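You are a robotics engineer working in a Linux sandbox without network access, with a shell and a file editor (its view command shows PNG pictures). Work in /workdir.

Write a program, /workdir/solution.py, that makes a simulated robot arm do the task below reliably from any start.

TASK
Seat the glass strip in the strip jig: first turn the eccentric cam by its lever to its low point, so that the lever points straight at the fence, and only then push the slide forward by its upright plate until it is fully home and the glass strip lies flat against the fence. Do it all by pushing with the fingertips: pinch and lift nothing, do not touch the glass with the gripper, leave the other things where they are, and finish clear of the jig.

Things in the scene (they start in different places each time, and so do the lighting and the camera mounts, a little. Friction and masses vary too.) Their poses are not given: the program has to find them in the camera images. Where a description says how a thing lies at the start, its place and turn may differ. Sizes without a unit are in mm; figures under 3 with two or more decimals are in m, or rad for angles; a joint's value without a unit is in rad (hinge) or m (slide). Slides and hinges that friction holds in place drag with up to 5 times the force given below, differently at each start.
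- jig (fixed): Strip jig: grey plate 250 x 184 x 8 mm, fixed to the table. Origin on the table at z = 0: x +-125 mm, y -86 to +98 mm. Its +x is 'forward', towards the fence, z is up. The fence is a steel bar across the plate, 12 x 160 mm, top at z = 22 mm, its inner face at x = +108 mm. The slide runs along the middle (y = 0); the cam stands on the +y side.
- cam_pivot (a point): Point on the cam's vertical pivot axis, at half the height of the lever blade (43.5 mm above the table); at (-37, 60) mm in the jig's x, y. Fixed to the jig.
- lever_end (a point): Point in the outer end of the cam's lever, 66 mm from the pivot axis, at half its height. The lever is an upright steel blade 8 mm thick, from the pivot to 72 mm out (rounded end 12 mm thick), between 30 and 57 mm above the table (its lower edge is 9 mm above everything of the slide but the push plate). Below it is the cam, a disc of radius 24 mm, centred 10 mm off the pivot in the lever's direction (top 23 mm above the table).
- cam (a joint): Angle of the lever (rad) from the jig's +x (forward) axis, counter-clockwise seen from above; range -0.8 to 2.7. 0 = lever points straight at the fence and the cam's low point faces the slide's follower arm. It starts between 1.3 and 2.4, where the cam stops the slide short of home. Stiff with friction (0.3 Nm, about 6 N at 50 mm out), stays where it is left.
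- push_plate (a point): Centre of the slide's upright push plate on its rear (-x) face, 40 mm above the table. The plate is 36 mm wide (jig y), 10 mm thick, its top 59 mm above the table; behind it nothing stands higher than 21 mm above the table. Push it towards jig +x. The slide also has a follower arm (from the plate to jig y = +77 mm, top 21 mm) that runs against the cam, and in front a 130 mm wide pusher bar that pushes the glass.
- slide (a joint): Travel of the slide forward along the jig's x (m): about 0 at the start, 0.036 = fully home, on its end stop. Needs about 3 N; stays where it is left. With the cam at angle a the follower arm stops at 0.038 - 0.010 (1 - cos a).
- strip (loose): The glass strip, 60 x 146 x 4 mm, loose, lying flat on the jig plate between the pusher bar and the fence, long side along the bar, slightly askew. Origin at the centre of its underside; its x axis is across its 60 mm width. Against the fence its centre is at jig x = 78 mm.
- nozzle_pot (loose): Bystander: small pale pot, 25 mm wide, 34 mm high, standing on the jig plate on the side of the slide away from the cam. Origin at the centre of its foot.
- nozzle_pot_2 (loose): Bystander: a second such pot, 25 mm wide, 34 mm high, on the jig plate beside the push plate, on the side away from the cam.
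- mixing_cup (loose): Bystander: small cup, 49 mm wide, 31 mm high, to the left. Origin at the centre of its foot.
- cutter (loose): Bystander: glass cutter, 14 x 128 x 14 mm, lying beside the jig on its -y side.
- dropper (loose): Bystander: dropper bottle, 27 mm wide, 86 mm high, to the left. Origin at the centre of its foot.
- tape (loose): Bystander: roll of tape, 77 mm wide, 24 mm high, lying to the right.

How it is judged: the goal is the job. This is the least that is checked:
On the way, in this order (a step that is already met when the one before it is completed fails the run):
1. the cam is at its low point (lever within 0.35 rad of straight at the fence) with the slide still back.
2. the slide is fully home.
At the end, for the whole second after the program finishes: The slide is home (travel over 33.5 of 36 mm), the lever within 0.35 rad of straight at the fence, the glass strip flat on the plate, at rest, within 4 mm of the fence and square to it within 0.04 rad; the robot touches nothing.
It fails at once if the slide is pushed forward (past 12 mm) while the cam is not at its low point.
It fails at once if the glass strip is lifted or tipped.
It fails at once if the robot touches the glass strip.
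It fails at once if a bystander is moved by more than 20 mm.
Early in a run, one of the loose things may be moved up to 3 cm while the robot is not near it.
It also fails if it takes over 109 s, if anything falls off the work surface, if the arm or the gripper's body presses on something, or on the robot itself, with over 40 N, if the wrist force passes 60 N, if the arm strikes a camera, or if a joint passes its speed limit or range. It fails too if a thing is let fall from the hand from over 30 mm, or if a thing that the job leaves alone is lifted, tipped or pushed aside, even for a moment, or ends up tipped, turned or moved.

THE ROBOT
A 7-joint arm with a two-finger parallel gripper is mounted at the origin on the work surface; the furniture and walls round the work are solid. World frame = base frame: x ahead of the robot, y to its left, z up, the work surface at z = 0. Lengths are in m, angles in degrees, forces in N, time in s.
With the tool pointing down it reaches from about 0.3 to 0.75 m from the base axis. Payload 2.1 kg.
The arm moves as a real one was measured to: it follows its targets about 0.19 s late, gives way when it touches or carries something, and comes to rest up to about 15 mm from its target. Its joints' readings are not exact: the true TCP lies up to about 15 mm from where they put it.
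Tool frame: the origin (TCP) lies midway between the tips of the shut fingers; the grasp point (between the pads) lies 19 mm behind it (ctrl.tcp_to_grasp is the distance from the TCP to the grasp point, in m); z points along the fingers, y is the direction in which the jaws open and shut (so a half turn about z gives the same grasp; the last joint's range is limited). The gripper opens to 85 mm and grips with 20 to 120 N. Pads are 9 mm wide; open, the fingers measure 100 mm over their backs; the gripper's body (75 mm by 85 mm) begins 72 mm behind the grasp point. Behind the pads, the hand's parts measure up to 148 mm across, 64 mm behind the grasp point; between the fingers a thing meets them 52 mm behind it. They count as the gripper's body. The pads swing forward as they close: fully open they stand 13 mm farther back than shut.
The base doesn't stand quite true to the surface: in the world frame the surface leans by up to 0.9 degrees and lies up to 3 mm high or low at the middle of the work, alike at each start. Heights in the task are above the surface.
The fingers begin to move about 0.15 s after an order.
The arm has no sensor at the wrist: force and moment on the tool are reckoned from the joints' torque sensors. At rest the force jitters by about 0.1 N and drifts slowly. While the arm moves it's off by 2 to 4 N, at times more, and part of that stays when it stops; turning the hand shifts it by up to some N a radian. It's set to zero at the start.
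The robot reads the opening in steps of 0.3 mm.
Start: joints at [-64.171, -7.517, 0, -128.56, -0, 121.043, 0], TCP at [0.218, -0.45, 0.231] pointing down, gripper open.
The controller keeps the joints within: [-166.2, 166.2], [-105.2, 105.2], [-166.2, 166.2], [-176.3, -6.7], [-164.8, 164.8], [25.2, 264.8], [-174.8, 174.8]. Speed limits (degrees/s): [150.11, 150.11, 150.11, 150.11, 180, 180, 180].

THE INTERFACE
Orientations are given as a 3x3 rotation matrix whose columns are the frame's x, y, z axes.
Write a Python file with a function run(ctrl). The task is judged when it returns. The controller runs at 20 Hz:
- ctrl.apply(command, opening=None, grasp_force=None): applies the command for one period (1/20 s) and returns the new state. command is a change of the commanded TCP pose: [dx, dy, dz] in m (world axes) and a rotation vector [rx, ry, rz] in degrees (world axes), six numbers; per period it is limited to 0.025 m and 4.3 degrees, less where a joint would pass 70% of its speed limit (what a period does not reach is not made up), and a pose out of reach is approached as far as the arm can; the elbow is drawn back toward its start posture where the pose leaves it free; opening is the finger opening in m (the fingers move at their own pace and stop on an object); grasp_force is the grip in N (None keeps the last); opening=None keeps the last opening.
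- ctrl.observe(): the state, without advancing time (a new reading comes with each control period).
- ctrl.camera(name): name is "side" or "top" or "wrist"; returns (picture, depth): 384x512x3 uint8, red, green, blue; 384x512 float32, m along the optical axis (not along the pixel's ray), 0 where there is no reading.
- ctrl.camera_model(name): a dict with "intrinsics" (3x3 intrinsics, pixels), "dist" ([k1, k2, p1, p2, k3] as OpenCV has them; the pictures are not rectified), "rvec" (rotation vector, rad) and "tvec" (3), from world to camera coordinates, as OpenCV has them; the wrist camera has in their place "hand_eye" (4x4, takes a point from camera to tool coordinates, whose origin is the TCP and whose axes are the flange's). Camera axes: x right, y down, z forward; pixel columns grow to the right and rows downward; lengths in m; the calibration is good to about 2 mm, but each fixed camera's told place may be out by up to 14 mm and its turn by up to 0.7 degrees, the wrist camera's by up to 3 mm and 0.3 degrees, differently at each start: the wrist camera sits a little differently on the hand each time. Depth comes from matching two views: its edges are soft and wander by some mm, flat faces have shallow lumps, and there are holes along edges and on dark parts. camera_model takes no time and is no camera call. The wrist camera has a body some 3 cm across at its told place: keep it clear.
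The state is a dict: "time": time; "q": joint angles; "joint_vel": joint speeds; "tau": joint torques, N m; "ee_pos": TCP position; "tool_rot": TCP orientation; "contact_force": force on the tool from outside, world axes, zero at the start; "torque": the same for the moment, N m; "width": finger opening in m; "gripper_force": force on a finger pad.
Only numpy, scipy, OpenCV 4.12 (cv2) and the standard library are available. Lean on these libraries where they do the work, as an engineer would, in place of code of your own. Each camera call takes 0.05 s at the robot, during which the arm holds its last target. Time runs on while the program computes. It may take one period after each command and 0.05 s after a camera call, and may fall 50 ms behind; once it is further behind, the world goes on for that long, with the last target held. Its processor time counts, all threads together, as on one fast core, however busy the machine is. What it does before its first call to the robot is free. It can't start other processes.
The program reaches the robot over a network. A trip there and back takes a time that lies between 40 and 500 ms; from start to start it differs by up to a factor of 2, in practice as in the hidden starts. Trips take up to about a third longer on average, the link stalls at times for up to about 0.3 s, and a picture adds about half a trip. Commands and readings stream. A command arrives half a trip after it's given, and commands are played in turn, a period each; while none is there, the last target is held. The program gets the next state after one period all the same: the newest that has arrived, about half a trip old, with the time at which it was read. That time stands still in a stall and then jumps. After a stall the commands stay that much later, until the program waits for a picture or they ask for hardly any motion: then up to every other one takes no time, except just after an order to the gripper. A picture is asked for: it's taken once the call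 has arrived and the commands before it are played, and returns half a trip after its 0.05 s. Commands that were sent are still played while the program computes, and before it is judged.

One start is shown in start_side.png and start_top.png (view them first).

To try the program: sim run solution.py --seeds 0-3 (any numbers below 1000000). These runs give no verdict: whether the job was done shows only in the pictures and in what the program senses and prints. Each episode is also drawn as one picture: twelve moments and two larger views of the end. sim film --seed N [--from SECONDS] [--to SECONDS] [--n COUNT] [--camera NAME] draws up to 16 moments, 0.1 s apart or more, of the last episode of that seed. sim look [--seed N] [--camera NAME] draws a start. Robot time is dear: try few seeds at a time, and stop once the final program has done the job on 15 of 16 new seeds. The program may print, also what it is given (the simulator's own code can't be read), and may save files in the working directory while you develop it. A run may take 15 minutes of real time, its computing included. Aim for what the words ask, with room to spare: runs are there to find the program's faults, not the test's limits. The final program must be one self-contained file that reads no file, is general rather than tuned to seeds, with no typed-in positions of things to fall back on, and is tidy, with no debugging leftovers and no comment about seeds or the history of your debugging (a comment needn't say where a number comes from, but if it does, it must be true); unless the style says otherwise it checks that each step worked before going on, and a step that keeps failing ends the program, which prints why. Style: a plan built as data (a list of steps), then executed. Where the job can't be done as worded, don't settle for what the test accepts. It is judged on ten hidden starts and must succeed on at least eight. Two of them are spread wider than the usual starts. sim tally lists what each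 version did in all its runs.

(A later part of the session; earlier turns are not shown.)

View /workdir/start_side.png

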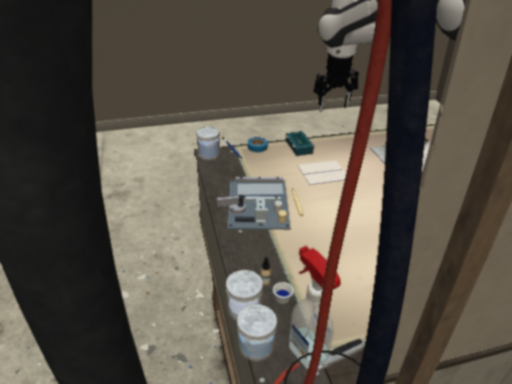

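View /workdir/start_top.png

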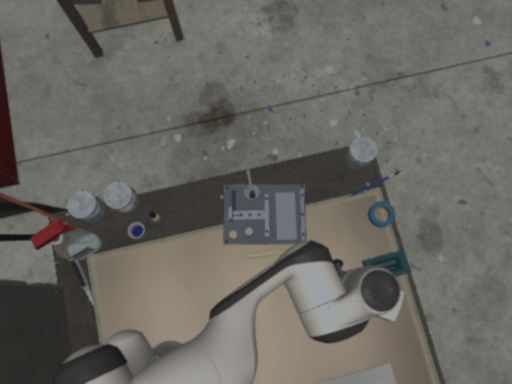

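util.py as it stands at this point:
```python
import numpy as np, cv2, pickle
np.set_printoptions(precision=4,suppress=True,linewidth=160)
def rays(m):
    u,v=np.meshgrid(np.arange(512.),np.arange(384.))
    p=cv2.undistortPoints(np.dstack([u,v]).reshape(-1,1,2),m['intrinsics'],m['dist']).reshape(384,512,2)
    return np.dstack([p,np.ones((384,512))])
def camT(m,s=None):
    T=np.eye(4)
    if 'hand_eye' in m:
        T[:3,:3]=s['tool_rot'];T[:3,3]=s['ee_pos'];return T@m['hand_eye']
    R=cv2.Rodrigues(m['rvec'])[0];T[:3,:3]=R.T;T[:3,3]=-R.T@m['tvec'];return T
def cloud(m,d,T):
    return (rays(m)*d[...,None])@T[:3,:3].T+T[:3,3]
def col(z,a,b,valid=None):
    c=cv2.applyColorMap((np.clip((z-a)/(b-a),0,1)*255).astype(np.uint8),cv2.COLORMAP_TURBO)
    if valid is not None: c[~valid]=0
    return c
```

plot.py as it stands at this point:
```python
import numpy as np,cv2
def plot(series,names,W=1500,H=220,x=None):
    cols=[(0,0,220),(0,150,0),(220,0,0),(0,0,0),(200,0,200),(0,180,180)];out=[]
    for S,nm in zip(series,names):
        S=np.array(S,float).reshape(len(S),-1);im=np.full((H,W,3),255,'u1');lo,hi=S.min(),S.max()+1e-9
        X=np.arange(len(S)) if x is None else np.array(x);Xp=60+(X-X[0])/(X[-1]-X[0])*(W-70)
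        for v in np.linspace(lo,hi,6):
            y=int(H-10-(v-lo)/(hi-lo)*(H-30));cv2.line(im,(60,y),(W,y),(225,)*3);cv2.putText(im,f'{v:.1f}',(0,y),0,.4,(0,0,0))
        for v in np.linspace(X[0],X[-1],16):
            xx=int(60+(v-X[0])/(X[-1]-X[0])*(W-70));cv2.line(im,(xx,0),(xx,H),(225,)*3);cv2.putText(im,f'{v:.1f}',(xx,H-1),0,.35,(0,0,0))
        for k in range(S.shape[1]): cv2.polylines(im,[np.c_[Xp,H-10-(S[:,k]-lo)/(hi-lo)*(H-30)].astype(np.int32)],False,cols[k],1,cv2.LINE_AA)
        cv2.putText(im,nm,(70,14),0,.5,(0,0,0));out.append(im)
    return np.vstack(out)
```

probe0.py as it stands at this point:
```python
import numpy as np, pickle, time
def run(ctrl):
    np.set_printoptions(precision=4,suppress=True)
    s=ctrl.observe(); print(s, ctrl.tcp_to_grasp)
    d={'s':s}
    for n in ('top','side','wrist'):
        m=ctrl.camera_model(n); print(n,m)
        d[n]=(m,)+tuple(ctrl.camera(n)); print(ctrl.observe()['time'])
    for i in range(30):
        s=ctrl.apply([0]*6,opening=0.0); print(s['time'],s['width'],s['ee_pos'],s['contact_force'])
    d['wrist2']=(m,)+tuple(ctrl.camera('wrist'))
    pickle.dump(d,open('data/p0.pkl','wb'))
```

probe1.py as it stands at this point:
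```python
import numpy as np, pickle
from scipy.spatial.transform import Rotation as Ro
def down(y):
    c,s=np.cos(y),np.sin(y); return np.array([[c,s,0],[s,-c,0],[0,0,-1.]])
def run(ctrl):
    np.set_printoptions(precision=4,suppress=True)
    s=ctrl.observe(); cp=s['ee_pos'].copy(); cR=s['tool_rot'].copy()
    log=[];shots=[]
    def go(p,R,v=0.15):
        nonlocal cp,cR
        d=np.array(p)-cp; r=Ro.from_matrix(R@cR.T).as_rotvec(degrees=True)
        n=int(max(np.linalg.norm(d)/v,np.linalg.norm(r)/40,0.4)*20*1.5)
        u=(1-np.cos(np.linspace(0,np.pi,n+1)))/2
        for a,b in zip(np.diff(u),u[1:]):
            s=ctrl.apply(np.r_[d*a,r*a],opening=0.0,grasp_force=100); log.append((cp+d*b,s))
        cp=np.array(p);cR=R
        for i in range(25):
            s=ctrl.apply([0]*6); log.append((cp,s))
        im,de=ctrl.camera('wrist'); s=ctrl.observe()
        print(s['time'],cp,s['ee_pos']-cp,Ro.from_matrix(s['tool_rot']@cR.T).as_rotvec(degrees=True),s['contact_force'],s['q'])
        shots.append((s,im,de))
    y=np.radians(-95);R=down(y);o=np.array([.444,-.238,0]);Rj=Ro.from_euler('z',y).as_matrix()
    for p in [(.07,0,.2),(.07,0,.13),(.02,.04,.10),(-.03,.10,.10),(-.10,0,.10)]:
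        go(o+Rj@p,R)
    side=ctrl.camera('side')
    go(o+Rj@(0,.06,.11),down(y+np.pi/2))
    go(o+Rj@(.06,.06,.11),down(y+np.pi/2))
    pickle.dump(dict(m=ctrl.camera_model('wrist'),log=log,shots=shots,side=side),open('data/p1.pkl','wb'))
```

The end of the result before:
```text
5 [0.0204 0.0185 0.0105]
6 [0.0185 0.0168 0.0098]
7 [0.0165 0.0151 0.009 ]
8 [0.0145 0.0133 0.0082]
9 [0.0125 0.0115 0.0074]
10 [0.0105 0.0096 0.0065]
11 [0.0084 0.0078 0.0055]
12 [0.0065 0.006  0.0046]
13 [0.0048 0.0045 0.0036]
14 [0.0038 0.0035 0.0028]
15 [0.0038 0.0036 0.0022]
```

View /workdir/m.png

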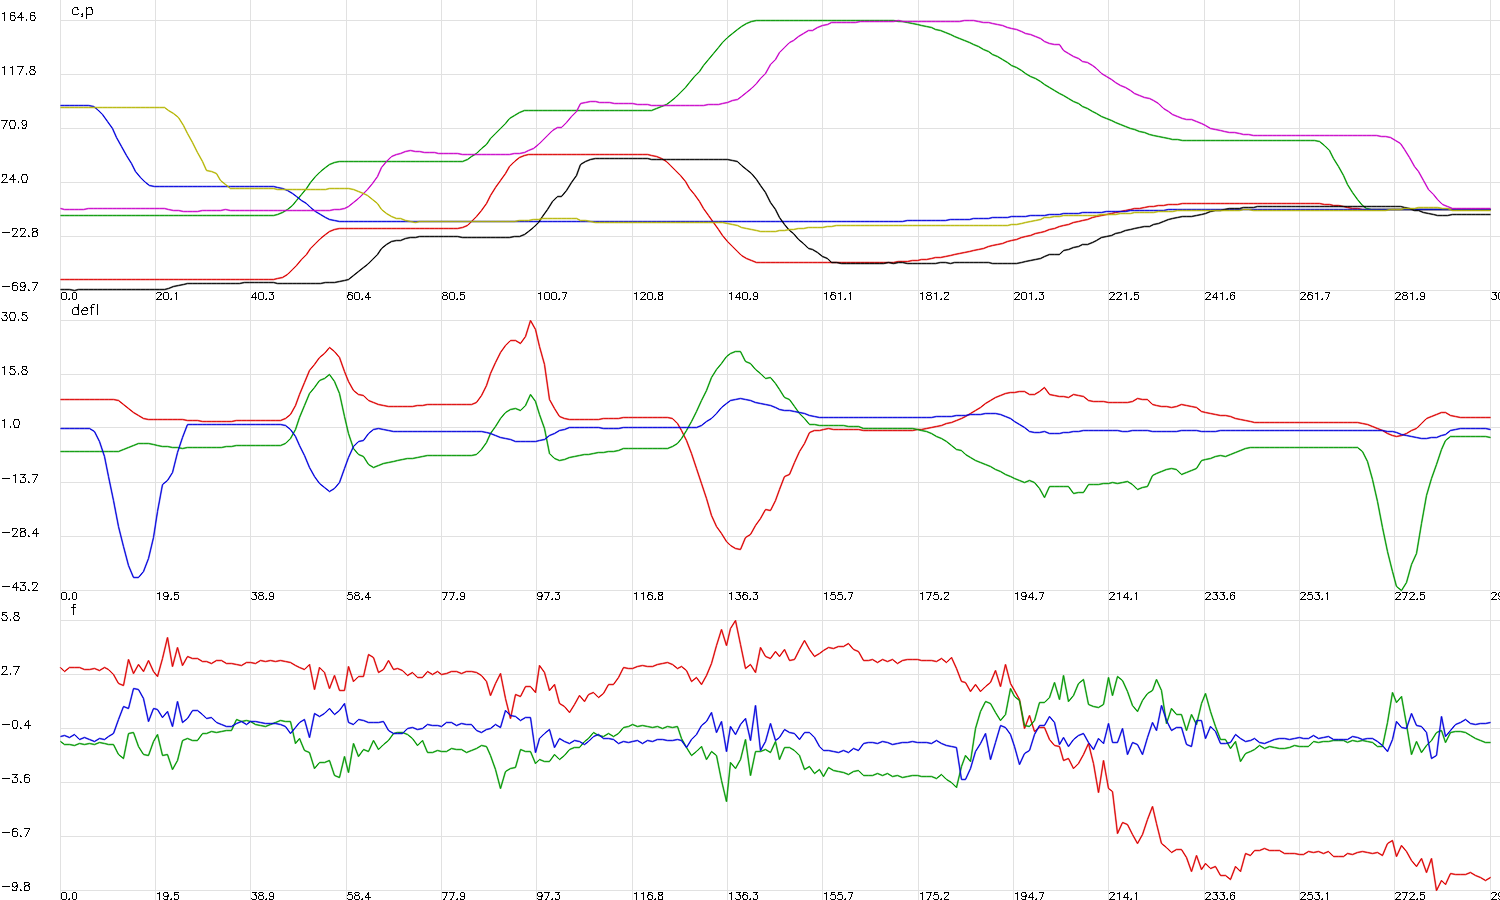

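```bash
cd /workdir; cat > solution.py <<'E'
"""Seat the glass strip: turn the cam to its low point, then push the slide home.

The top camera finds the jig roughly. The wrist camera then fits a solid model of it, which
gives the jig's pose, the lever's angle and the slide's travel in the arm's own readings.
Both pushes are made with the shut fingertips, the hand pointing down and square to the jig.
Lengths are in m, angles in rad, forces in N.
"""
from collections import namedtuple

import cv2
import numpy as np
from scipy.optimize import least_squares
from scipy.spatial.transform import Rotation

# The jig, in its own frame. A block is (x from, x to, y from, y to, top).
PLATE = (-0.125, 0.125, -0.086, 0.098, 0.008)
FENCE = (0.108, 0.120, -0.080, 0.080, 0.022)
SEATED_STRIP = (0.048, 0.108, -0.073, 0.073, 0.012)
PUSH_PLATE = (-0.104, -0.094, -0.018, 0.018, 0.059)     # the slide's blocks at zero travel
PUSHER_BAR = (0.000, 0.012, -0.065, 0.065, 0.021)
SLIDE_BODY = (-0.104, 0.000, -0.013, 0.013, 0.021)
FOLLOWER = (-0.101, -0.089, 0.000, 0.077, 0.021)
SLIDE = (PUSH_PLATE, PUSHER_BAR, SLIDE_BODY, FOLLOWER)
HOME_TRAVEL = 0.036
PIVOT = np.array([-0.037, 0.060])
LEVER = (0.0, 0.072, -0.004, 0.004, 0.057)              # about the pivot, x along the lever
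LEVER_RANGE = (-0.8, 2.7)
CAM_OFFSET, CAM_RADIUS, CAM_TOP = 0.010, 0.024, 0.023
HUB_RADIUS, HUB_TOP = 0.008, 0.059

# The hand: half sizes (tool x, y) of the shut fingertips and of the links above them.
TIP_HALF = np.array([0.0045, 0.0075])
LINK_HALF = np.array([0.008, 0.015])
TOOL_DOWN = np.diag([1.0, -1.0, -1.0])

# Where the fingertips work, in the jig's frame.
VIEW_POINT = np.array([0.060, 0.020, 0.160])
HOVER_HEIGHT = 0.085
PUSH_HEIGHT = 0.040
LEVER_ARM = 0.054
LANDING_GAP = 0.009

PERIOD = 0.05
TIME_LIMIT = 104.0
FORCE_LIMIT = 45.0
LEVER_TOLERANCE = 0.10
TRAVEL_TOLERANCE = 0.002


class StepFailed(Exception):
    """An attempt at a step did not work; the message says why."""


class OutOfTime(Exception):
    """The time allowed for the job is used up."""


class Frame(namedtuple("Frame", "rot origin")):
    """A rigid frame given in world coordinates."""

    def to_world(self, points):
        return np.asarray(points) @ self.rot.T + self.origin

    def to_local(self, points):
        return (np.asarray(points) - self.origin) @ self.rot


Jig = namedtuple("Jig", "frame lever travel strip_seated")


def turn(angle):
    """Rotation matrix about z."""
    c, s = np.cos(angle), np.sin(angle)
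    return np.array([[c, -s, 0.0], [s, c, 0.0], [0.0, 0.0, 1.0]])


# ------------------------------------------------------------------ seeing

def point_cloud(model, depth, state):
    """World points of a depth picture, without the smeared pixels along depth edges."""
    spread = cv2.morphologyEx(depth, cv2.MORPH_GRADIENT, np.ones((3, 3), np.uint8))
    rows, cols = np.nonzero((depth > 0) & (spread < 0.04 * depth))
    pixels = np.stack([cols, rows], axis=1).astype(np.float64)[:, None]
    rays = cv2.undistortPoints(pixels, np.asarray(model["intrinsics"]), np.asarray(model["dist"]))
    points = np.c_[rays[:, 0], np.ones(len(rows))] * depth[rows, cols, None]
    if "hand_eye" in model:
        hand_eye = np.asarray(model["hand_eye"])
        in_tool = Frame(hand_eye[:3, :3], hand_eye[:3, 3]).to_world(points)
        return Frame(state["tool_rot"], state["ee_pos"]).to_world(in_tool)
    return (points - model["tvec"]) @ Rotation.from_rotvec(model["rvec"]).as_matrix()


def table_frame(points):
    """A frame whose xy plane is the table top."""
    near = points[np.abs(points[:, 2]) < 0.05][::7]
    if len(near) < 300:
        raise StepFailed("the table is not in the picture")
    design = np.c_[near[:, :2], np.ones(len(near))]
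    keep = np.ones(len(near), bool)
    for band in (0.012, 0.008, 0.005, 0.004, 0.003, 0.003):
        plane = np.linalg.lstsq(design[keep], near[keep, 2], rcond=None)[0]
        above = near[:, 2] - design @ plane
        keep = (above < band) & (above > -2 * band)
    tilt = Rotation.align_vectors([[-plane[0], -plane[1], 1.0]], [[0.0, 0.0, 1.0]])[0]
    return Frame(tilt.as_matrix(), np.array([0.0, 0.0, plane[2]]))


def over(points, block, margin=0.0):
    """Which points lie over a block's footprint, grown by the margin."""
    x0, x1, y0, y1, _ = block
    x, y = points[..., 0], points[..., 1]
    return (x > x0 - margin) & (x < x1 + margin) & (y > y0 - margin) & (y < y1 + margin)


def search_jig(points, cell=0.004, ceiling=0.035):
    """Rough frame of the jig: the best match of its relief in the table's height map."""
    table = table_frame(points)
    local = table.to_local(points)
    local = local[(np.abs(local[:, 2] - 0.025) < 0.045) & (np.hypot(*local[:, :2].T) < 0.95)]
    centre = (local[:, :2].min(axis=0) + local[:, :2].max(axis=0)) / 2
    half = int(max(np.linalg.norm(local[:, :2] - centre, axis=1).max(), 0.2) / cell) + 2
    size = 2 * half + 1
    col, row = (np.round((local[:, :2] - centre) / cell).astype(int) + half).T
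    total, count = (
        cv2.GaussianBlur(np.bincount(row * size + col, w, size * size).reshape(size, size), (0, 0), 0.7)
        for w in (np.minimum(local[:, 2], ceiling), np.ones(len(local))))
    heights = (total / np.maximum(count, 0.05)).astype(np.float32)

    nx, ny = int(0.145 / cell), int(0.115 / cell)
    grid = np.dstack(np.meshgrid(np.arange(-nx, nx + 1), np.arange(-ny, ny + 1))) * cell
    relief = CAM_TOP * (np.linalg.norm(grid - PIVOT, axis=2) < CAM_RADIUS)
    for block in (PLATE, FENCE, SEATED_STRIP) + SLIDE:
        relief = np.maximum(relief, min(block[4], ceiling) * over(grid, block))
    relief = cv2.GaussianBlur(relief.astype(np.float32), (0, 0), 1.0)

    matches = []
    for degrees in range(0, 360, 3):
        warp = cv2.getRotationMatrix2D((half, half), degrees, 1.0)
        turned = cv2.warpAffine(heights, warp, (size, size))
        _, score, _, corner = cv2.minMaxLoc(cv2.matchTemplate(turned, relief, cv2.TM_CCOEFF_NORMED))
        matches.append((score, np.radians(degrees), corner))
    score, yaw, corner = max(matches)
    if score < 0.4:
        raise StepFailed(f"nothing in the picture looks like the jig (best match {score:.2f})")
    offset = np.r_[(np.add(corner, (nx, ny)) - half) * cell, 0.0]
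    return Frame(table.rot @ turn(yaw), table.to_world(np.r_[centre, 0.0] + turn(yaw) @ offset))


def prism_distance(side, height):
    """Signed distance to an upright prism, from those to its outline and to its top."""
    outside = np.hypot(np.maximum(side, 0), np.maximum(height, 0))
    return outside + np.minimum(np.maximum(side, height), 0)


def block_distance(points, block):
    x0, x1, y0, y1, top = block
    x, y, z = points.T
    side = np.maximum(np.maximum(x0 - x, x - x1), np.maximum(y0 - y, y - y1))
    return prism_distance(side, z - top)


def jig_distance(points, lever, travel):
    """Signed distance from points in the jig's frame to the jig and the table."""
    on_slide = points - (travel, 0.0, 0.0)
    on_cam = (points - np.r_[PIVOT, 0.0]) @ turn(lever)
    x, y, z = on_cam.T
    parts = [z, block_distance(points, PLATE), block_distance(points, FENCE),
             block_distance(on_cam, LEVER),
             prism_distance(np.hypot(x - CAM_OFFSET, y) - CAM_RADIUS, z - CAM_TOP),
             prism_distance(np.hypot(x, y) - HUB_RADIUS, z - HUB_TOP)]
    return np.min(parts + [block_distance(on_slide, block) for block in SLIDE], axis=0)


def read_joints(points):
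    """Lever angle and slide travel from the tops of the lever and the push plate."""
    tops = points[np.abs(points[:, 2] - LEVER[4]) < 0.006]
    x, y = (tops[:, :2] - PIVOT).T
    bearing = np.arctan2(y, x)
    on_lever = ((np.abs(np.hypot(x, y) - 0.047) < 0.022)
                & (bearing > LEVER_RANGE[0] - 0.2) & (bearing < LEVER_RANGE[1] + 0.2))
    on_plate = (np.abs(tops[:, 1]) < PUSH_PLATE[3]) & (np.abs(tops[:, 0] + 0.08) < 0.04)
    if min(on_lever.sum(), on_plate.sum()) < 20:
        raise StepFailed("the lever or the push plate is not in view")
    return np.median(bearing[on_lever]), np.median(tops[on_plate, 0]) - np.mean(PUSH_PLATE[:2])


def strip_is_seated(points):
    """Whether glass lies flat over the whole width of its seat, right up to the fence."""
    x0, x1, _, _, top = SEATED_STRIP
    patches = [(x, x + 0.010, y, y + 0.030, top)
               for x in (x0 + 0.007, x1 - 0.015) for y in (-0.045, 0.015)]
    heights = [points[over(points, patch), 2] for patch in patches]
    return all(len(z) > 10 and abs(np.median(z) - top) < 0.002 for z in heights)


def fit_jig(points):
    """Find the jig in a wrist camera cloud and fit its pose and both of its joints."""
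    rough = search_jig(points)
    local = rough.to_local(points)
    local = local[over(local, PLATE, 0.045) & (np.abs(local[:, 2] - 0.03) < 0.04)]
    lever, travel = read_joints(local)
    on_glass = over(local, (PUSHER_BAR[1] + travel, FENCE[0], -0.08, 0.09, 0)) & (local[:, 2] < 0.016)
    solid = local[over(local, PLATE, 0.012) & ~on_glass | (local[:, 2] > 0.05)]
    solid = solid[::max(1, len(solid) // 6000)]

    def correction(p):
        return Frame(Rotation.from_rotvec(p[3:6]).as_matrix(), p[:3])

    def misfit(p):
        return jig_distance(correction(p).to_local(solid), p[6], p[7])

    p = np.r_[np.zeros(6), lever, travel]
    for scale in (0.003, 0.001):
        p = least_squares(misfit, p, loss="cauchy", f_scale=scale, max_nfev=12, ftol=1e-4,
                          x_scale=[1, 1, 1, 10, 10, 10, 20, 1]).x
    raised = solid[:, 2] > 0.016
    agreement = np.mean(np.abs(misfit(p)[raised]) < 0.003)
    if agreement < 0.6:
        raise StepFailed(f"the jig's model fits only {agreement:.0%} of what stands there")
    fine = correction(p)
    frame = Frame(rough.rot @ fine.rot, rough.to_world(fine.origin))
    return Jig(frame, p[6], p[7], strip_is_seated(fine.to_local(local)))
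E
cat > an2.py <<'E'
from util import *
import solution as S, time
from scipy.spatial.transform import Rotation as Ro
d=pickle.load(open('data/p0.pkl','rb'))
t=time.process_time();f=S.search_jig(S.point_cloud(d['top'][0],d['top'][2],None));print(f.origin,Ro.from_matrix(f.rot).as_euler('xyz',degrees=True),time.process_time()-t)
d=pickle.load(open('data/p1.pkl','rb'));m=d['m'];outs=[]
def ortho(L,j):
    I=np.zeros((700,900,3),'u1');L=L[np.argsort(L[:,2])];L=L[L[:,2]<.07];C=col(L[:,2:3],-.005,.065)[:,0]
    for q,c in zip(L,C):
        u,v=int(round(450+q[0]*3000)),int(round(410-q[1]*3000))
        if 1<=u<898 and 1<=v<698:I[v-1:v+2,u-1:u+2]=c
    def box(b,R=np.eye(2),o=(0,0)):
        P=np.array([(b[0],b[2]),(b[1],b[2]),(b[1],b[3]),(b[0],b[3])])@R.T+o
        cv2.polylines(I,[np.round(P*[3000,-3000]+[450,410]).astype(np.int32)],True,(255,255,255))
    box(S.PLATE);box(S.FENCE);box(S.LEVER,S.turn(j.lever)[:2,:2],S.PIVOT)
    for b in S.SLIDE: box(b,o=(j.travel,0))
    return I
if __name__=='__main__':
  for k,(s,im,de) in enumerate(d['shots']):
    t=time.process_time();P=S.point_cloud(m,de,s)
    try: j=S.fit_jig(P)
    except S.StepFailed as e: print(k,e);continue
    print(k,j.frame.origin,Ro.from_matrix(j.frame.rot).as_euler('xyz',degrees=True),j[1:],time.process_time()-t)
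    if k in(0,1,2,5): outs.append(ortho(j.frame.to_local(P),j))
  cv2.imwrite('m.png',np.vstack([np.hstack(outs[:2]),np.hstack(outs[2:4])]))
E
OMP_NUM_THREADS=1 python3 an2.py
```

View /workdir/m.png

```text
[-0.177  -0.1673  0.0087] [-0.0457  0.8651 -3.0003] 0.39815154899999994
0 the lever or the push plate is not in view
1 the lever or the push plate is not in view
2 the lever or the push plate is not in view
3 [ 0.441  -0.2484  0.0063] [ -0.1849  -1.2796 -93.113 ] (np.float64(1.4457933587633849), np.float64(0.002262061322162839), False) 0.16800648000000007
4 the lever or the push plate is not in view
5 the lever or the push plate is not in view
6 [ 0.4399 -0.2466  0.0047] [ -0.1827  -1.3598 -93.1896] (np.float64(1.461138462078734), np.float64(0.0006751900154422032), False) 0.18283609099999998
Traceback (most recent call last):
  File "/workdir/an2.py", line 25, in <module>
    cv2.imwrite('m.png',np.vstack([np.hstack(outs[:2]),np.hstack(outs[2:4])]))
                                   ~~~~~~~~~^^^^^^^^^^
ValueError: need at least one array to concatenate
```

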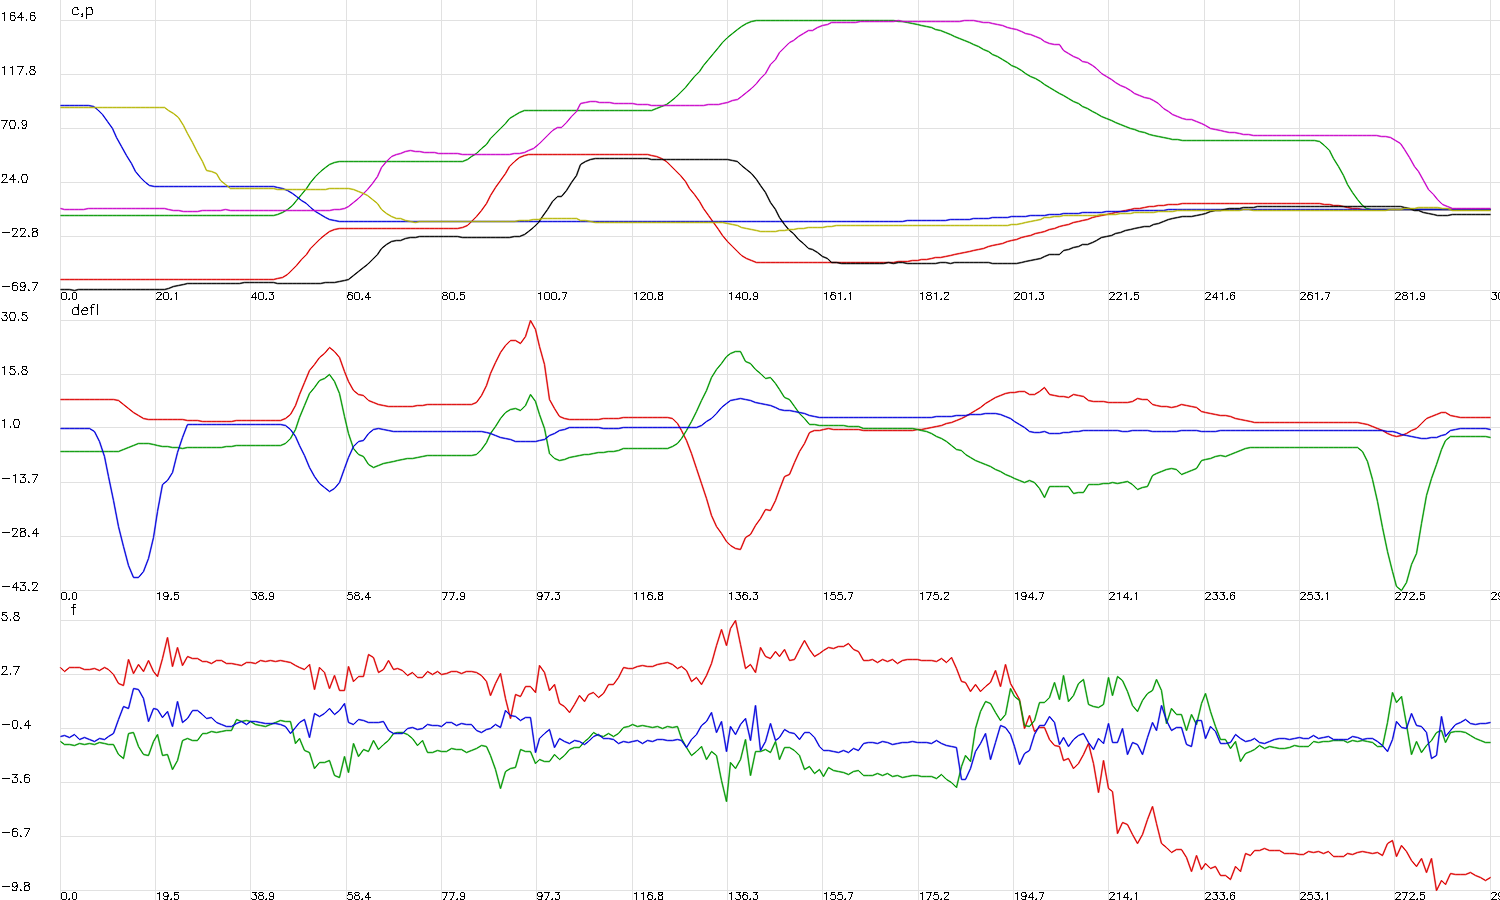

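```bash
cd /workdir; python3 - <<'E'
s=open('solution.py').read()
s=s.replace("""        _, score, _, corner = cv2.minMaxLoc(cv2.matchTemplate(turned, relief, cv2.TM_CCOEFF_NORMED))
        matches.append((score, np.radians(degrees), corner))
""","""        error, _, corner, _ = cv2.minMaxLoc(cv2.matchTemplate(turned, relief, cv2.TM_SQDIFF))
        matches.append((1 - error / np.sum(relief ** 2), np.radians(degrees), corner))
""")
open('solution.py','w').write(s)
open('sol_dbg.py','w').write(s.replace("    if score < 0.4:","    print('  score',score,max(m for m in matches if np.cos(m[1]-yaw)<.9))\n    if score < 0.4:"))
E
sed -i 's/import solution as S/import sol_dbg as S/' an2.py; OMP_NUM_THREADS=1 python3 an2.py
```

View /workdir/m.png

```text
  score 0.6973719 (np.float32(0.48790878), np.float64(1.5184364492350666), (120, 107))
[ 0.4459 -0.2391 -0.0007] [ -0.8615  -0.0909 -95.9993] 0.43065582300000005
  score 0.768081 (np.float32(0.51630986), np.float64(1.5184364492350666), (103, 58))
0 [ 0.4369 -0.2499  0.0044] [ -0.554   -1.3927 -93.2271] (np.float64(1.4825129520496996), np.float64(0.0014308738873140396), False) 0.213645254
  score 0.72604287 (np.float32(0.4846019), np.float64(5.1312680008633285), (51, 93))
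1 [ 0.4376 -0.2478  0.0045] [ -0.5085  -1.3392 -92.9762] (np.float64(1.4667556627357299), np.float64(0.0015106698056376931), False) 0.19661281199999991
  score 0.5950409 (np.float32(0.45441556), np.float64(5.811946409141117), (63, 75))
2 [ 0.4392 -0.247   0.0054] [ -0.3217  -1.2988 -93.1   ] (np.float64(1.4244593023020111), np.float64(0.0025882842168854637), False) 0.18754246399999985
  score 0.50834906 (np.float32(0.44260508), np.float64(3.612831551628262), (28, 48))
3 [ 0.441  -0.2484  0.0063] [ -0.1849  -1.2796 -93.113 ] (np.float64(1.4457933587633849), np.float64(0.002262061322162839), False) 0.17471123499999974
  score 0.37606204 (np.float32(0.3747114), np.float64(3.193952531149623), (32, 62))
4 nothing in the picture looks like the jig (best match 0.38)
  score 0.7654544 (np.float32(0.53074884), np.float64(1.5184364492350666), (50, 64))
5 [ 0.4419 -0.2464  0.0057] [ -0.0572  -1.3269 -93.056 ] (np.float64(1.4865225907796844), np.float64(0.0007822244667547538), False) 0.2065991389999997
  score 0.7612981 (np.float32(0.5255065), np.float64(1.5184364492350666), (65, 61))
6 [ 0.4399 -0.2466  0.0047] [ -0.1827  -1.3598 -93.1896] (np.float64(1.461138462078734), np.float64(0.0006751900154422032), False) 0.19559834100000018
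```

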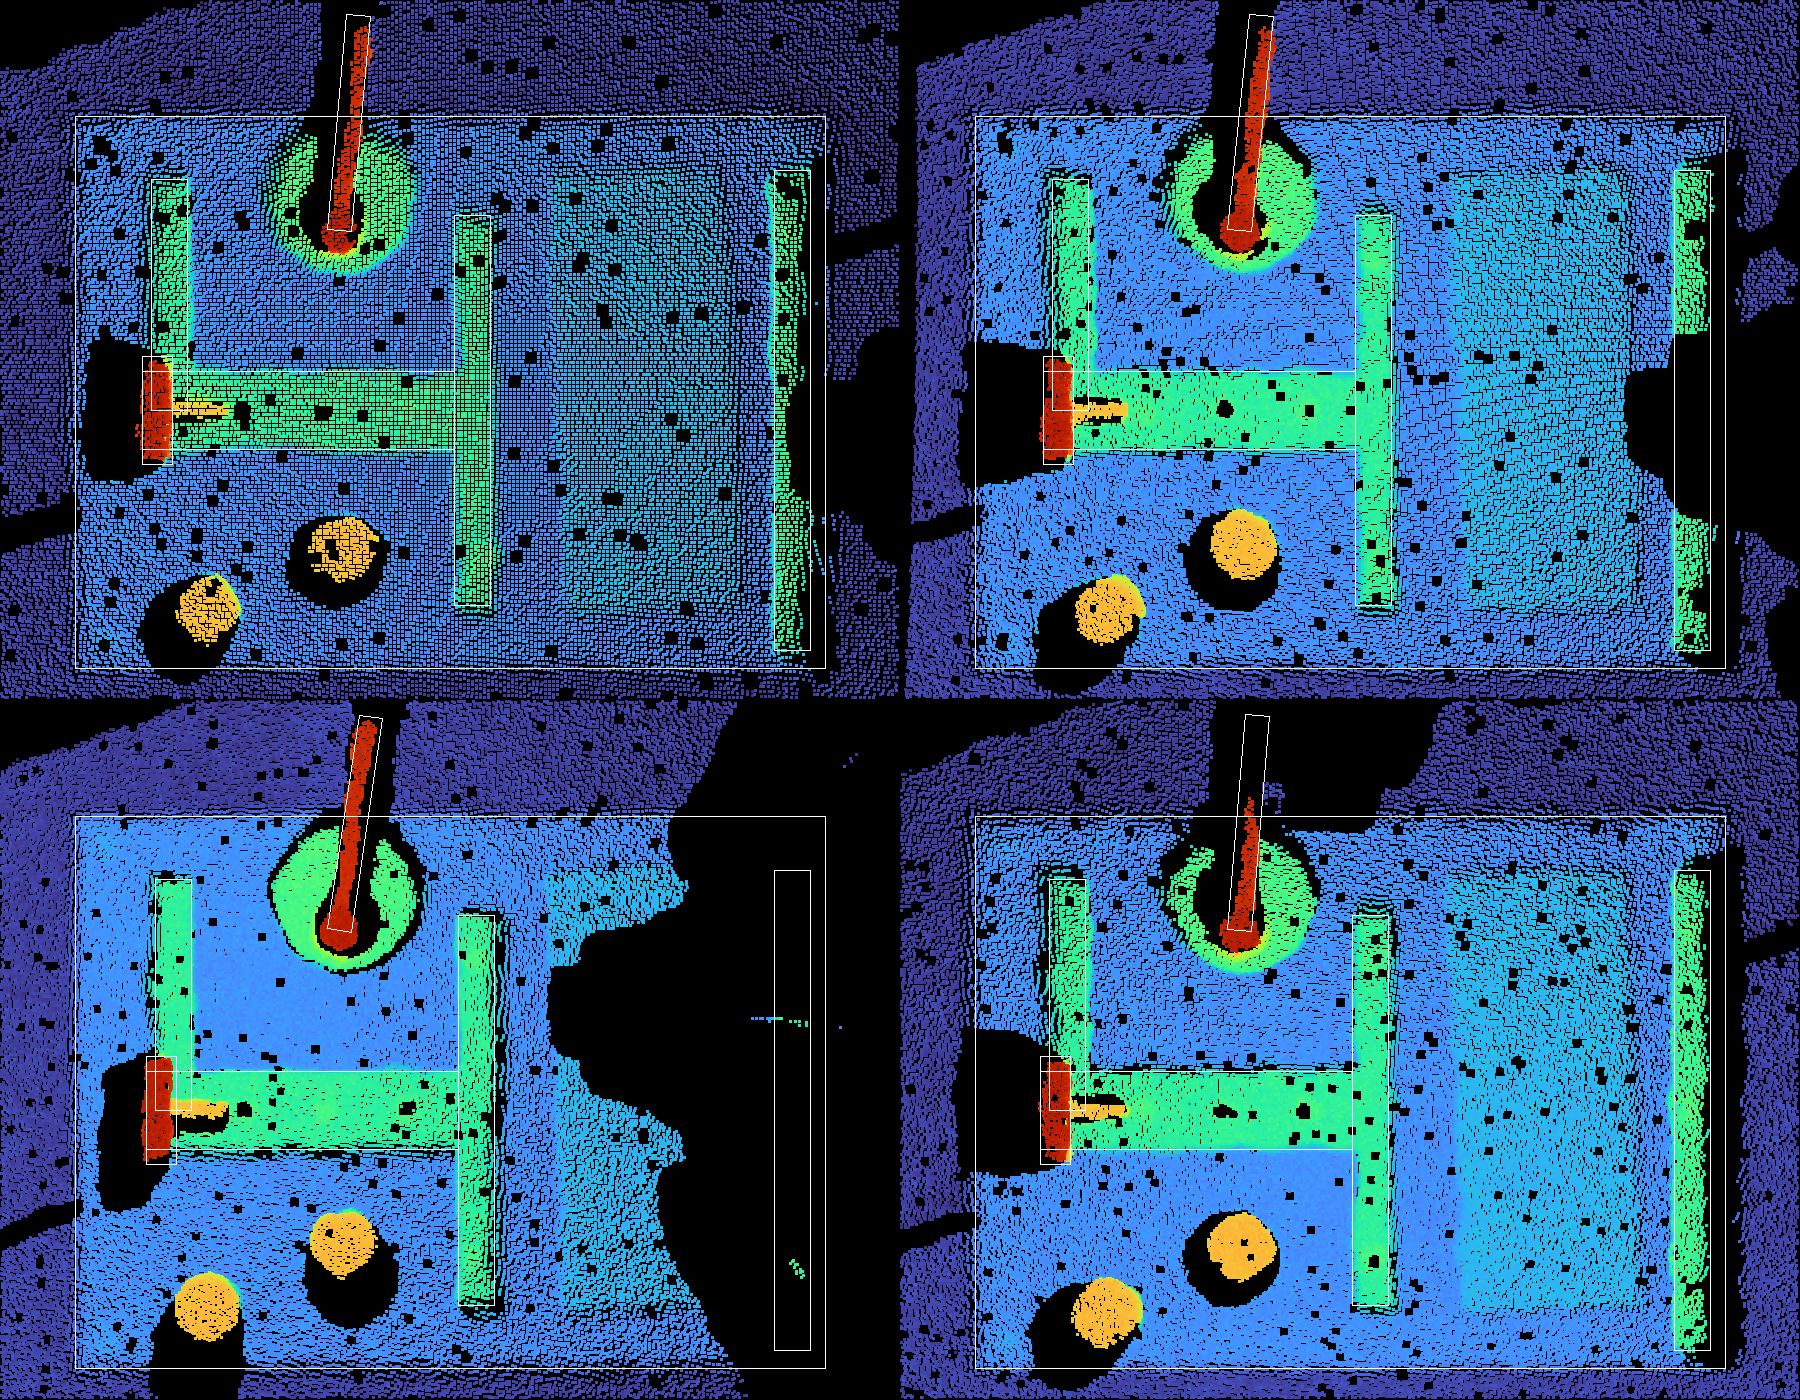

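```bash
cd /workdir; cat >> solution.py <<'E'


# ------------------------------------------------------------------ moving

class Arm:
    """Sends targets, and learns the lead that a target needs over the compliant arm."""

    def __init__(self, ctrl):
        self.ctrl = ctrl
        self.state = ctrl.observe()
        self.target = np.array(self.state["ee_pos"])
        self.rot = np.array(self.state["tool_rot"])
        self.lead = np.zeros(3)
        self.delay = 14                 # periods from a command to the reading that shows it
        self.log = []                   # (target, heading, reading) of every period
        self.heading = 0.0              # how far the direction of pushing has turned in all
        self.force_zero = np.zeros(3)

    @property
    def position(self):
        return np.asarray(self.state["ee_pos"])

    @property
    def force(self):
        return self.state["contact_force"] - self.force_zero

    def send(self, target, spin=(0.0, 0.0, 0.0)):
        """One period towards the target, turning the hand by a rotation vector."""
        step = target - self.target
        step *= min(1.0, 0.015 / max(np.linalg.norm(step), 1e-9))
        self.state = self.ctrl.apply(np.r_[step, np.degrees(spin)], opening=0.0, grasp_force=100.0)
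        self.target = self.target + step
        self.log.append((self.target, self.heading, self.position))

    def track(self, point, swing=0.0):
        """One period of holding the fingertips on a point; the lead swings with the push."""
        if self.state["time"] > TIME_LIMIT:
            raise OutOfTime
        self.heading += swing
        self.lead = turn(swing) @ self.lead
        before = self.state["time"]
        self.send(point + self.lead)
        if self.state["time"] > before:
            target, heading, _ = self.log[max(-self.delay - 1, -len(self.log))]
            seen = turn(self.heading - heading) @ (target - self.position)
            self.lead += 0.12 * (seen - self.lead)

    def glide(self, point, rot=None, speed=0.15):
        """Send a smooth straight move through free space, without waiting for the arm."""
        start, shift = self.target, point + self.lead - self.target
        spin = np.zeros(3) if rot is None else Rotation.from_matrix(rot @ self.rot.T).as_rotvec()
        seconds = max(np.linalg.norm(shift) / speed, np.linalg.norm(spin) / 0.6, 0.4)
        shares = (1 - np.cos(np.linspace(0, np.pi, int(seconds / PERIOD) + 1))) / 2
        for share, part in zip(shares[1:], np.diff(shares)):
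            self.send(start + share * shift, part * spin)
        if rot is not None:
            self.rot = rot

    def rest(self):
        """Hold the target until the readings show the arm standing still."""
        for period in range(60):
            before = self.state["time"]
            self.send(self.target)
            if (period >= self.delay and self.state["time"] > before
                    and np.abs(self.state["joint_vel"]).max() < 0.7):
                break

    def settle(self, point, tolerance):
        """Take out the arm's rest error at a point in free space, and zero the force there."""
        self.rest()
        for _ in range(60):
            if np.linalg.norm(self.position - point) < tolerance:
                break
            self.track(point)
        self.force_zero = np.array(self.state["contact_force"])

    def measure_delay(self, since):
        """The shift that best lines up targets and readings, logged since a given period."""
        targets, _, readings = (np.array(column) for column in zip(*self.log[since:]))
        if np.ptp(targets, axis=0).max() > 0.05:
            self.delay = min(range(4, 24), key=lambda n: np.var(targets[:-n] - readings[n:], axis=0).sum())

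    def picture(self, name):
        """World points seen by a camera, with the arm at rest."""
        _, depth = self.ctrl.camera(name)
        self.state = self.ctrl.observe()
        return point_cloud(self.ctrl.camera_model(name), depth, self.state)


def support(half_sizes, direction):
    """How far a rectangle reaches from its centre along a direction."""
    return half_sizes @ np.abs(direction[:2])


class Job:
    """The arm, what is known of the jig, and the actions and checks that the plan names."""

    def __init__(self, ctrl):
        self.arm = Arm(ctrl)
        self.jig = None
        self.frame = None

    # Actions

    def locate_from_above(self):
        self.frame = search_jig(self.arm.picture("top"))

    def survey(self):
        """Go to the viewpoint over the jig and measure the jig from there."""
        arm = self.arm
        since = len(arm.log)
        arm.glide(self.frame.to_world(VIEW_POINT), self.frame.rot @ TOOL_DOWN)
        arm.rest()
        if self.jig is None:
            arm.measure_delay(since)
        arm.lead = arm.target - arm.position
        self.jig = fit_jig(arm.picture("wrist"))
        self.frame = self.jig.frame
        print(f"{arm.state['time']:5.1f} s: lever {self.jig.lever:.3f} rad, "
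              f"slide {1000 * self.jig.travel:.1f} mm, strip seated: {self.jig.strip_seated}")

    def turn_lever(self):
        """Land beside the lever and push it round the pivot until it points at the fence."""
        arm, frame = self.arm, self.frame
        sense = -np.sign(self.jig.lever)

        def push_direction(angle):
            return turn(angle) @ (0.0, sense, 0.0)

        def tips_at(angle, gap=0.0):
            """Where the fingertips are when they bear on a lever that stands at this angle."""
            direction = push_direction(angle)
            on_lever = np.r_[PIVOT, PUSH_HEIGHT] + turn(angle) @ (LEVER_ARM, 0.0, 0.0)
            return on_lever - (LEVER[3] + support(TIP_HALF, direction) + gap) * direction

        def angle_reached():
            """The lever angle that goes with the fingertips' present bearing from the pivot."""
            x, y, _ = (frame.to_local(arm.position) - np.r_[PIVOT, 0.0]) @ turn(angle)
            reach = LEVER[3] + support(TIP_HALF, push_direction(angle))
            return angle + np.arctan2(y, x) + sense * np.arctan2(reach, LEVER_ARM)

        gap = LANDING_GAP + support(LINK_HALF - TIP_HALF, push_direction(self.jig.lever))
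        angle = self.jig.lever - sense * gap / LEVER_ARM
        with self.landed(tips_at(angle), push_direction(0.0)):
            for _ in range(int(25 / PERIOD)):
                reached = angle_reached()
                if sense * reached > -0.015:
                    return
                speed = np.clip(abs(angle), 0.1, 0.5)
                leash = speed * arm.delay * PERIOD + 0.15
                swing = sense * min(speed * PERIOD, abs(angle)) * (abs(reached - angle) < leash)
                angle += swing
                arm.track(frame.to_world(tips_at(angle)), swing)
                self.guard(FORCE_LIMIT, "the lever is jammed")
            raise StepFailed("the lever does not come round")

    def push_slide(self):
        """Land behind the push plate and push it until the slide bears on its end stop."""
        arm, frame = self.arm, self.frame
        forward = np.array([1.0, 0.0, 0.0])
        touch = np.array([PUSH_PLATE[0] - TIP_HALF[0], 0.0, PUSH_HEIGHT])
        travel = self.jig.travel - LANDING_GAP - (LINK_HALF - TIP_HALF)[0]
        with self.landed(touch + travel * forward, forward):
            for _ in range(int(15 / PERIOD)):
                travel = min(travel + 0.014 * PERIOD, HOME_TRAVEL + 0.006)
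                arm.track(frame.to_world(touch + travel * forward))
                self.guard(FORCE_LIMIT, "the slide is jammed")
                reached = (frame.to_local(arm.position) - touch)[0]
                if reached > HOME_TRAVEL - 0.008 and -arm.force @ frame.rot[:, 0] > 24.0:
                    return
            raise StepFailed("the slide does not reach its end stop")

    @contextmanager
    def landed(self, point, last_push):
        """Lower the fingertips to a point for a push; afterwards ease off and lift them."""
        arm, frame = self.arm, self.frame
        hover = frame.to_world(np.r_[point[:2], HOVER_HEIGHT])
        arm.glide(hover, frame.rot @ TOOL_DOWN)
        arm.settle(hover, 0.003)
        free_lead = arm.lead.copy()
        try:
            heights = np.r_[np.arange(HOVER_HEIGHT, point[2], -0.04 * PERIOD), [point[2]] * 6]
            for height in heights:
                arm.track(frame.to_world(np.r_[point[:2], height]))
                self.guard(15.0, "the fingertips met something on the way down")
            yield
        finally:
            arm.lead = free_lead
            clear = frame.to_local(arm.position) - 0.008 * last_push
            arm.glide(frame.to_world(clear), speed=0.06)
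            arm.glide(frame.to_world(np.r_[clear[:2], HOVER_HEIGHT + 0.015]), speed=0.1)

    def guard(self, limit, complaint):
        force = np.linalg.norm(self.arm.force)
        if force > limit:
            raise StepFailed(f"{complaint} ({force:.0f} N)")

    # Checks

    def check_view(self):
        off = np.linalg.norm(self.frame.to_local(self.arm.position) - VIEW_POINT)
        if off > 0.025:
            raise StepFailed(f"the jig was measured from {1000 * off:.0f} mm off the viewpoint")

    def check_cam_low(self):
        if abs(self.jig.lever) > LEVER_TOLERANCE:
            raise StepFailed(f"the lever is {self.jig.lever:.2f} rad off the fence")

    def check_slide_back(self):
        if self.jig.travel > 0.010:
            raise StepFailed(f"the slide is already {1000 * self.jig.travel:.0f} mm forward")

    def check_slide_home(self):
        if self.jig.travel < HOME_TRAVEL - TRAVEL_TOLERANCE:
            raise StepFailed(f"the slide stands at {1000 * self.jig.travel:.1f} mm")

    def check_strip_seated(self):
        if not self.jig.strip_seated:
            raise StepFailed("the strip does not lie flat against the fence")

    def check_clear(self):
        if self.frame.to_local(self.arm.position)[2] < HOVER_HEIGHT:
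            raise StepFailed("the hand is not clear of the jig")


# ------------------------------------------------------------------ the plan

Step = namedtuple("Step", "name actions checks attempts")

PLAN = [
    Step("find the jig", [Job.locate_from_above], [], 3),
    Step("measure the jig", [Job.survey], [Job.check_view], 3),
    Step("turn the cam to its low point", [Job.turn_lever, Job.survey],
         [Job.check_cam_low, Job.check_slide_back], 3),
    Step("push the slide home", [Job.push_slide, Job.survey],
         [Job.check_slide_home, Job.check_strip_seated, Job.check_cam_low, Job.check_clear], 2),
]


def perform(job, step):
    """Attempt a step until its checks pass; returns whether they did."""
    for attempt in range(1, step.attempts + 1):
        try:
            for action in step.actions + step.checks:
                action(job)
            return True
        except StepFailed as reason:
            print(f"{step.name}: attempt {attempt} of {step.attempts} failed: {reason}")
    return False


def run(ctrl):
    job = Job(ctrl)
    for step in PLAN:
        if not perform(job, step):
            print(f"Stopped: could not {step.name}.")
            return
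    print("Done: the cam is low, the slide is home and the strip is seated.")
E
sed -i 's/^from collections import namedtuple/from collections import namedtuple\nfrom contextlib import contextmanager/' solution.py
cat > rec_tail.py <<'E'

_run = run
def run(ctrl):
    import pickle, time
    rec = dict(log=[], pics=[], models={n: ctrl.camera_model(n) for n in ('top', 'wrist', 'side')})
    jobs = []
    init = Job.__init__
    def init2(self, c): init(self, c); jobs.append(self)
    Job.__init__ = init2
    class W:
        def __getattr__(self, n): return getattr(ctrl, n)
        def apply(self, *a, **k):
            s = ctrl.apply(*a, **k); j = jobs[0]
            rec['log'].append((s, j.arm.target + a[0][:3], j.arm.lead.copy(), None if j.frame is None else tuple(j.frame)))
            return s
        def camera(self, n):
            im, de = ctrl.camera(n); rec['pics'].append((n, ctrl.observe(), im, de)); return im, de
    try: _run(W())
    finally:
        f = jobs[0].frame
        print('delay', jobs[0].arm.delay, 'jig', f.origin.round(3), np.degrees(np.arctan2(f.rot[1, 0], f.rot[0, 0])).round(1))
        name = 'data/r_%d.pkl' % (time.time_ns() // 1000 % 10**12 + int(abs(f.origin[0]) * 1e6)); print(name)
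        pickle.dump(rec, open(name, 'wb'))
E
cat > show.py <<'E'
from util import *;from plot import plot
import sys,solution as S
from scipy.spatial.transform import Rotation as Ro
r=pickle.load(open(sys.argv[1],'rb'));L=[l for l in r['log'] if l[3] is not None];F=S.Frame(*L[len(L)//3][3])
t=np.array([l[0]['time'] for l in L]);p=F.to_local([l[0]['ee_pos'] for l in L])*1e3;c=F.to_local([l[1] for l in L])*1e3
lead=np.array([l[2] for l in L])@F.rot*1e3;f=np.array([l[0]['contact_force'] for l in L])@F.rot
q=p[:,:2]-S.PIVOT*1e3;rot=[Ro.from_matrix(F.rot.T@l[0]['tool_rot']@S.TOOL_DOWN).as_rotvec(degrees=True) for l in L]
k=np.argmax(p[:,2]<120);sl=slice(k,None)
cv2.imwrite('m.png',plot([p[sl],np.clip(np.hypot(*q.T),45,70)[sl],np.clip(p[sl,2],30,55),np.clip(np.arctan2(q[:,1],q[:,0]),-.2,3)[sl],lead[sl],f[sl],np.array(rot)[sl]],['pos','radius','z','bearing','lead','force','rot'],x=t[sl],H=190))
E
cat solution.py rec_tail.py > dev.py; sim run dev.py --seeds 0
```

```text
seed 0: ran (72.45 s, 1.04 s of it while the program computed)
  peaks (forces smoothed over 0.04 s; joint_speed as a share of its limit): {'wrist_N': 50.36, 'joint_speed': 0.29}
  printed:
      6.7 s: lever 1.490 rad, slide 1.4 mm, strip seated: False
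     22.9 s: lever 0.421 rad, slide 2.0 mm, strip seated: False
    turn the cam to its low point: attempt 1 of 3 failed: the lever is 0.42 rad off the fence
     37.6 s: lever -0.067 rad, slide 1.2 mm, strip seated: False
    push the slide home: attempt 1 of 2 failed: the slide is jammed (45 N)
    push the slide home: attempt 2 of 2 failed: the slide is jammed (45 N)
    Stopped: could not push the slide home.
    delay 13 jig [ 0.437 -0.249  0.005] -92.9
    data/r_224497036146.pkl
seed 0 drawn, picture: /workdir/pics/film_3_0.png
1 run
```

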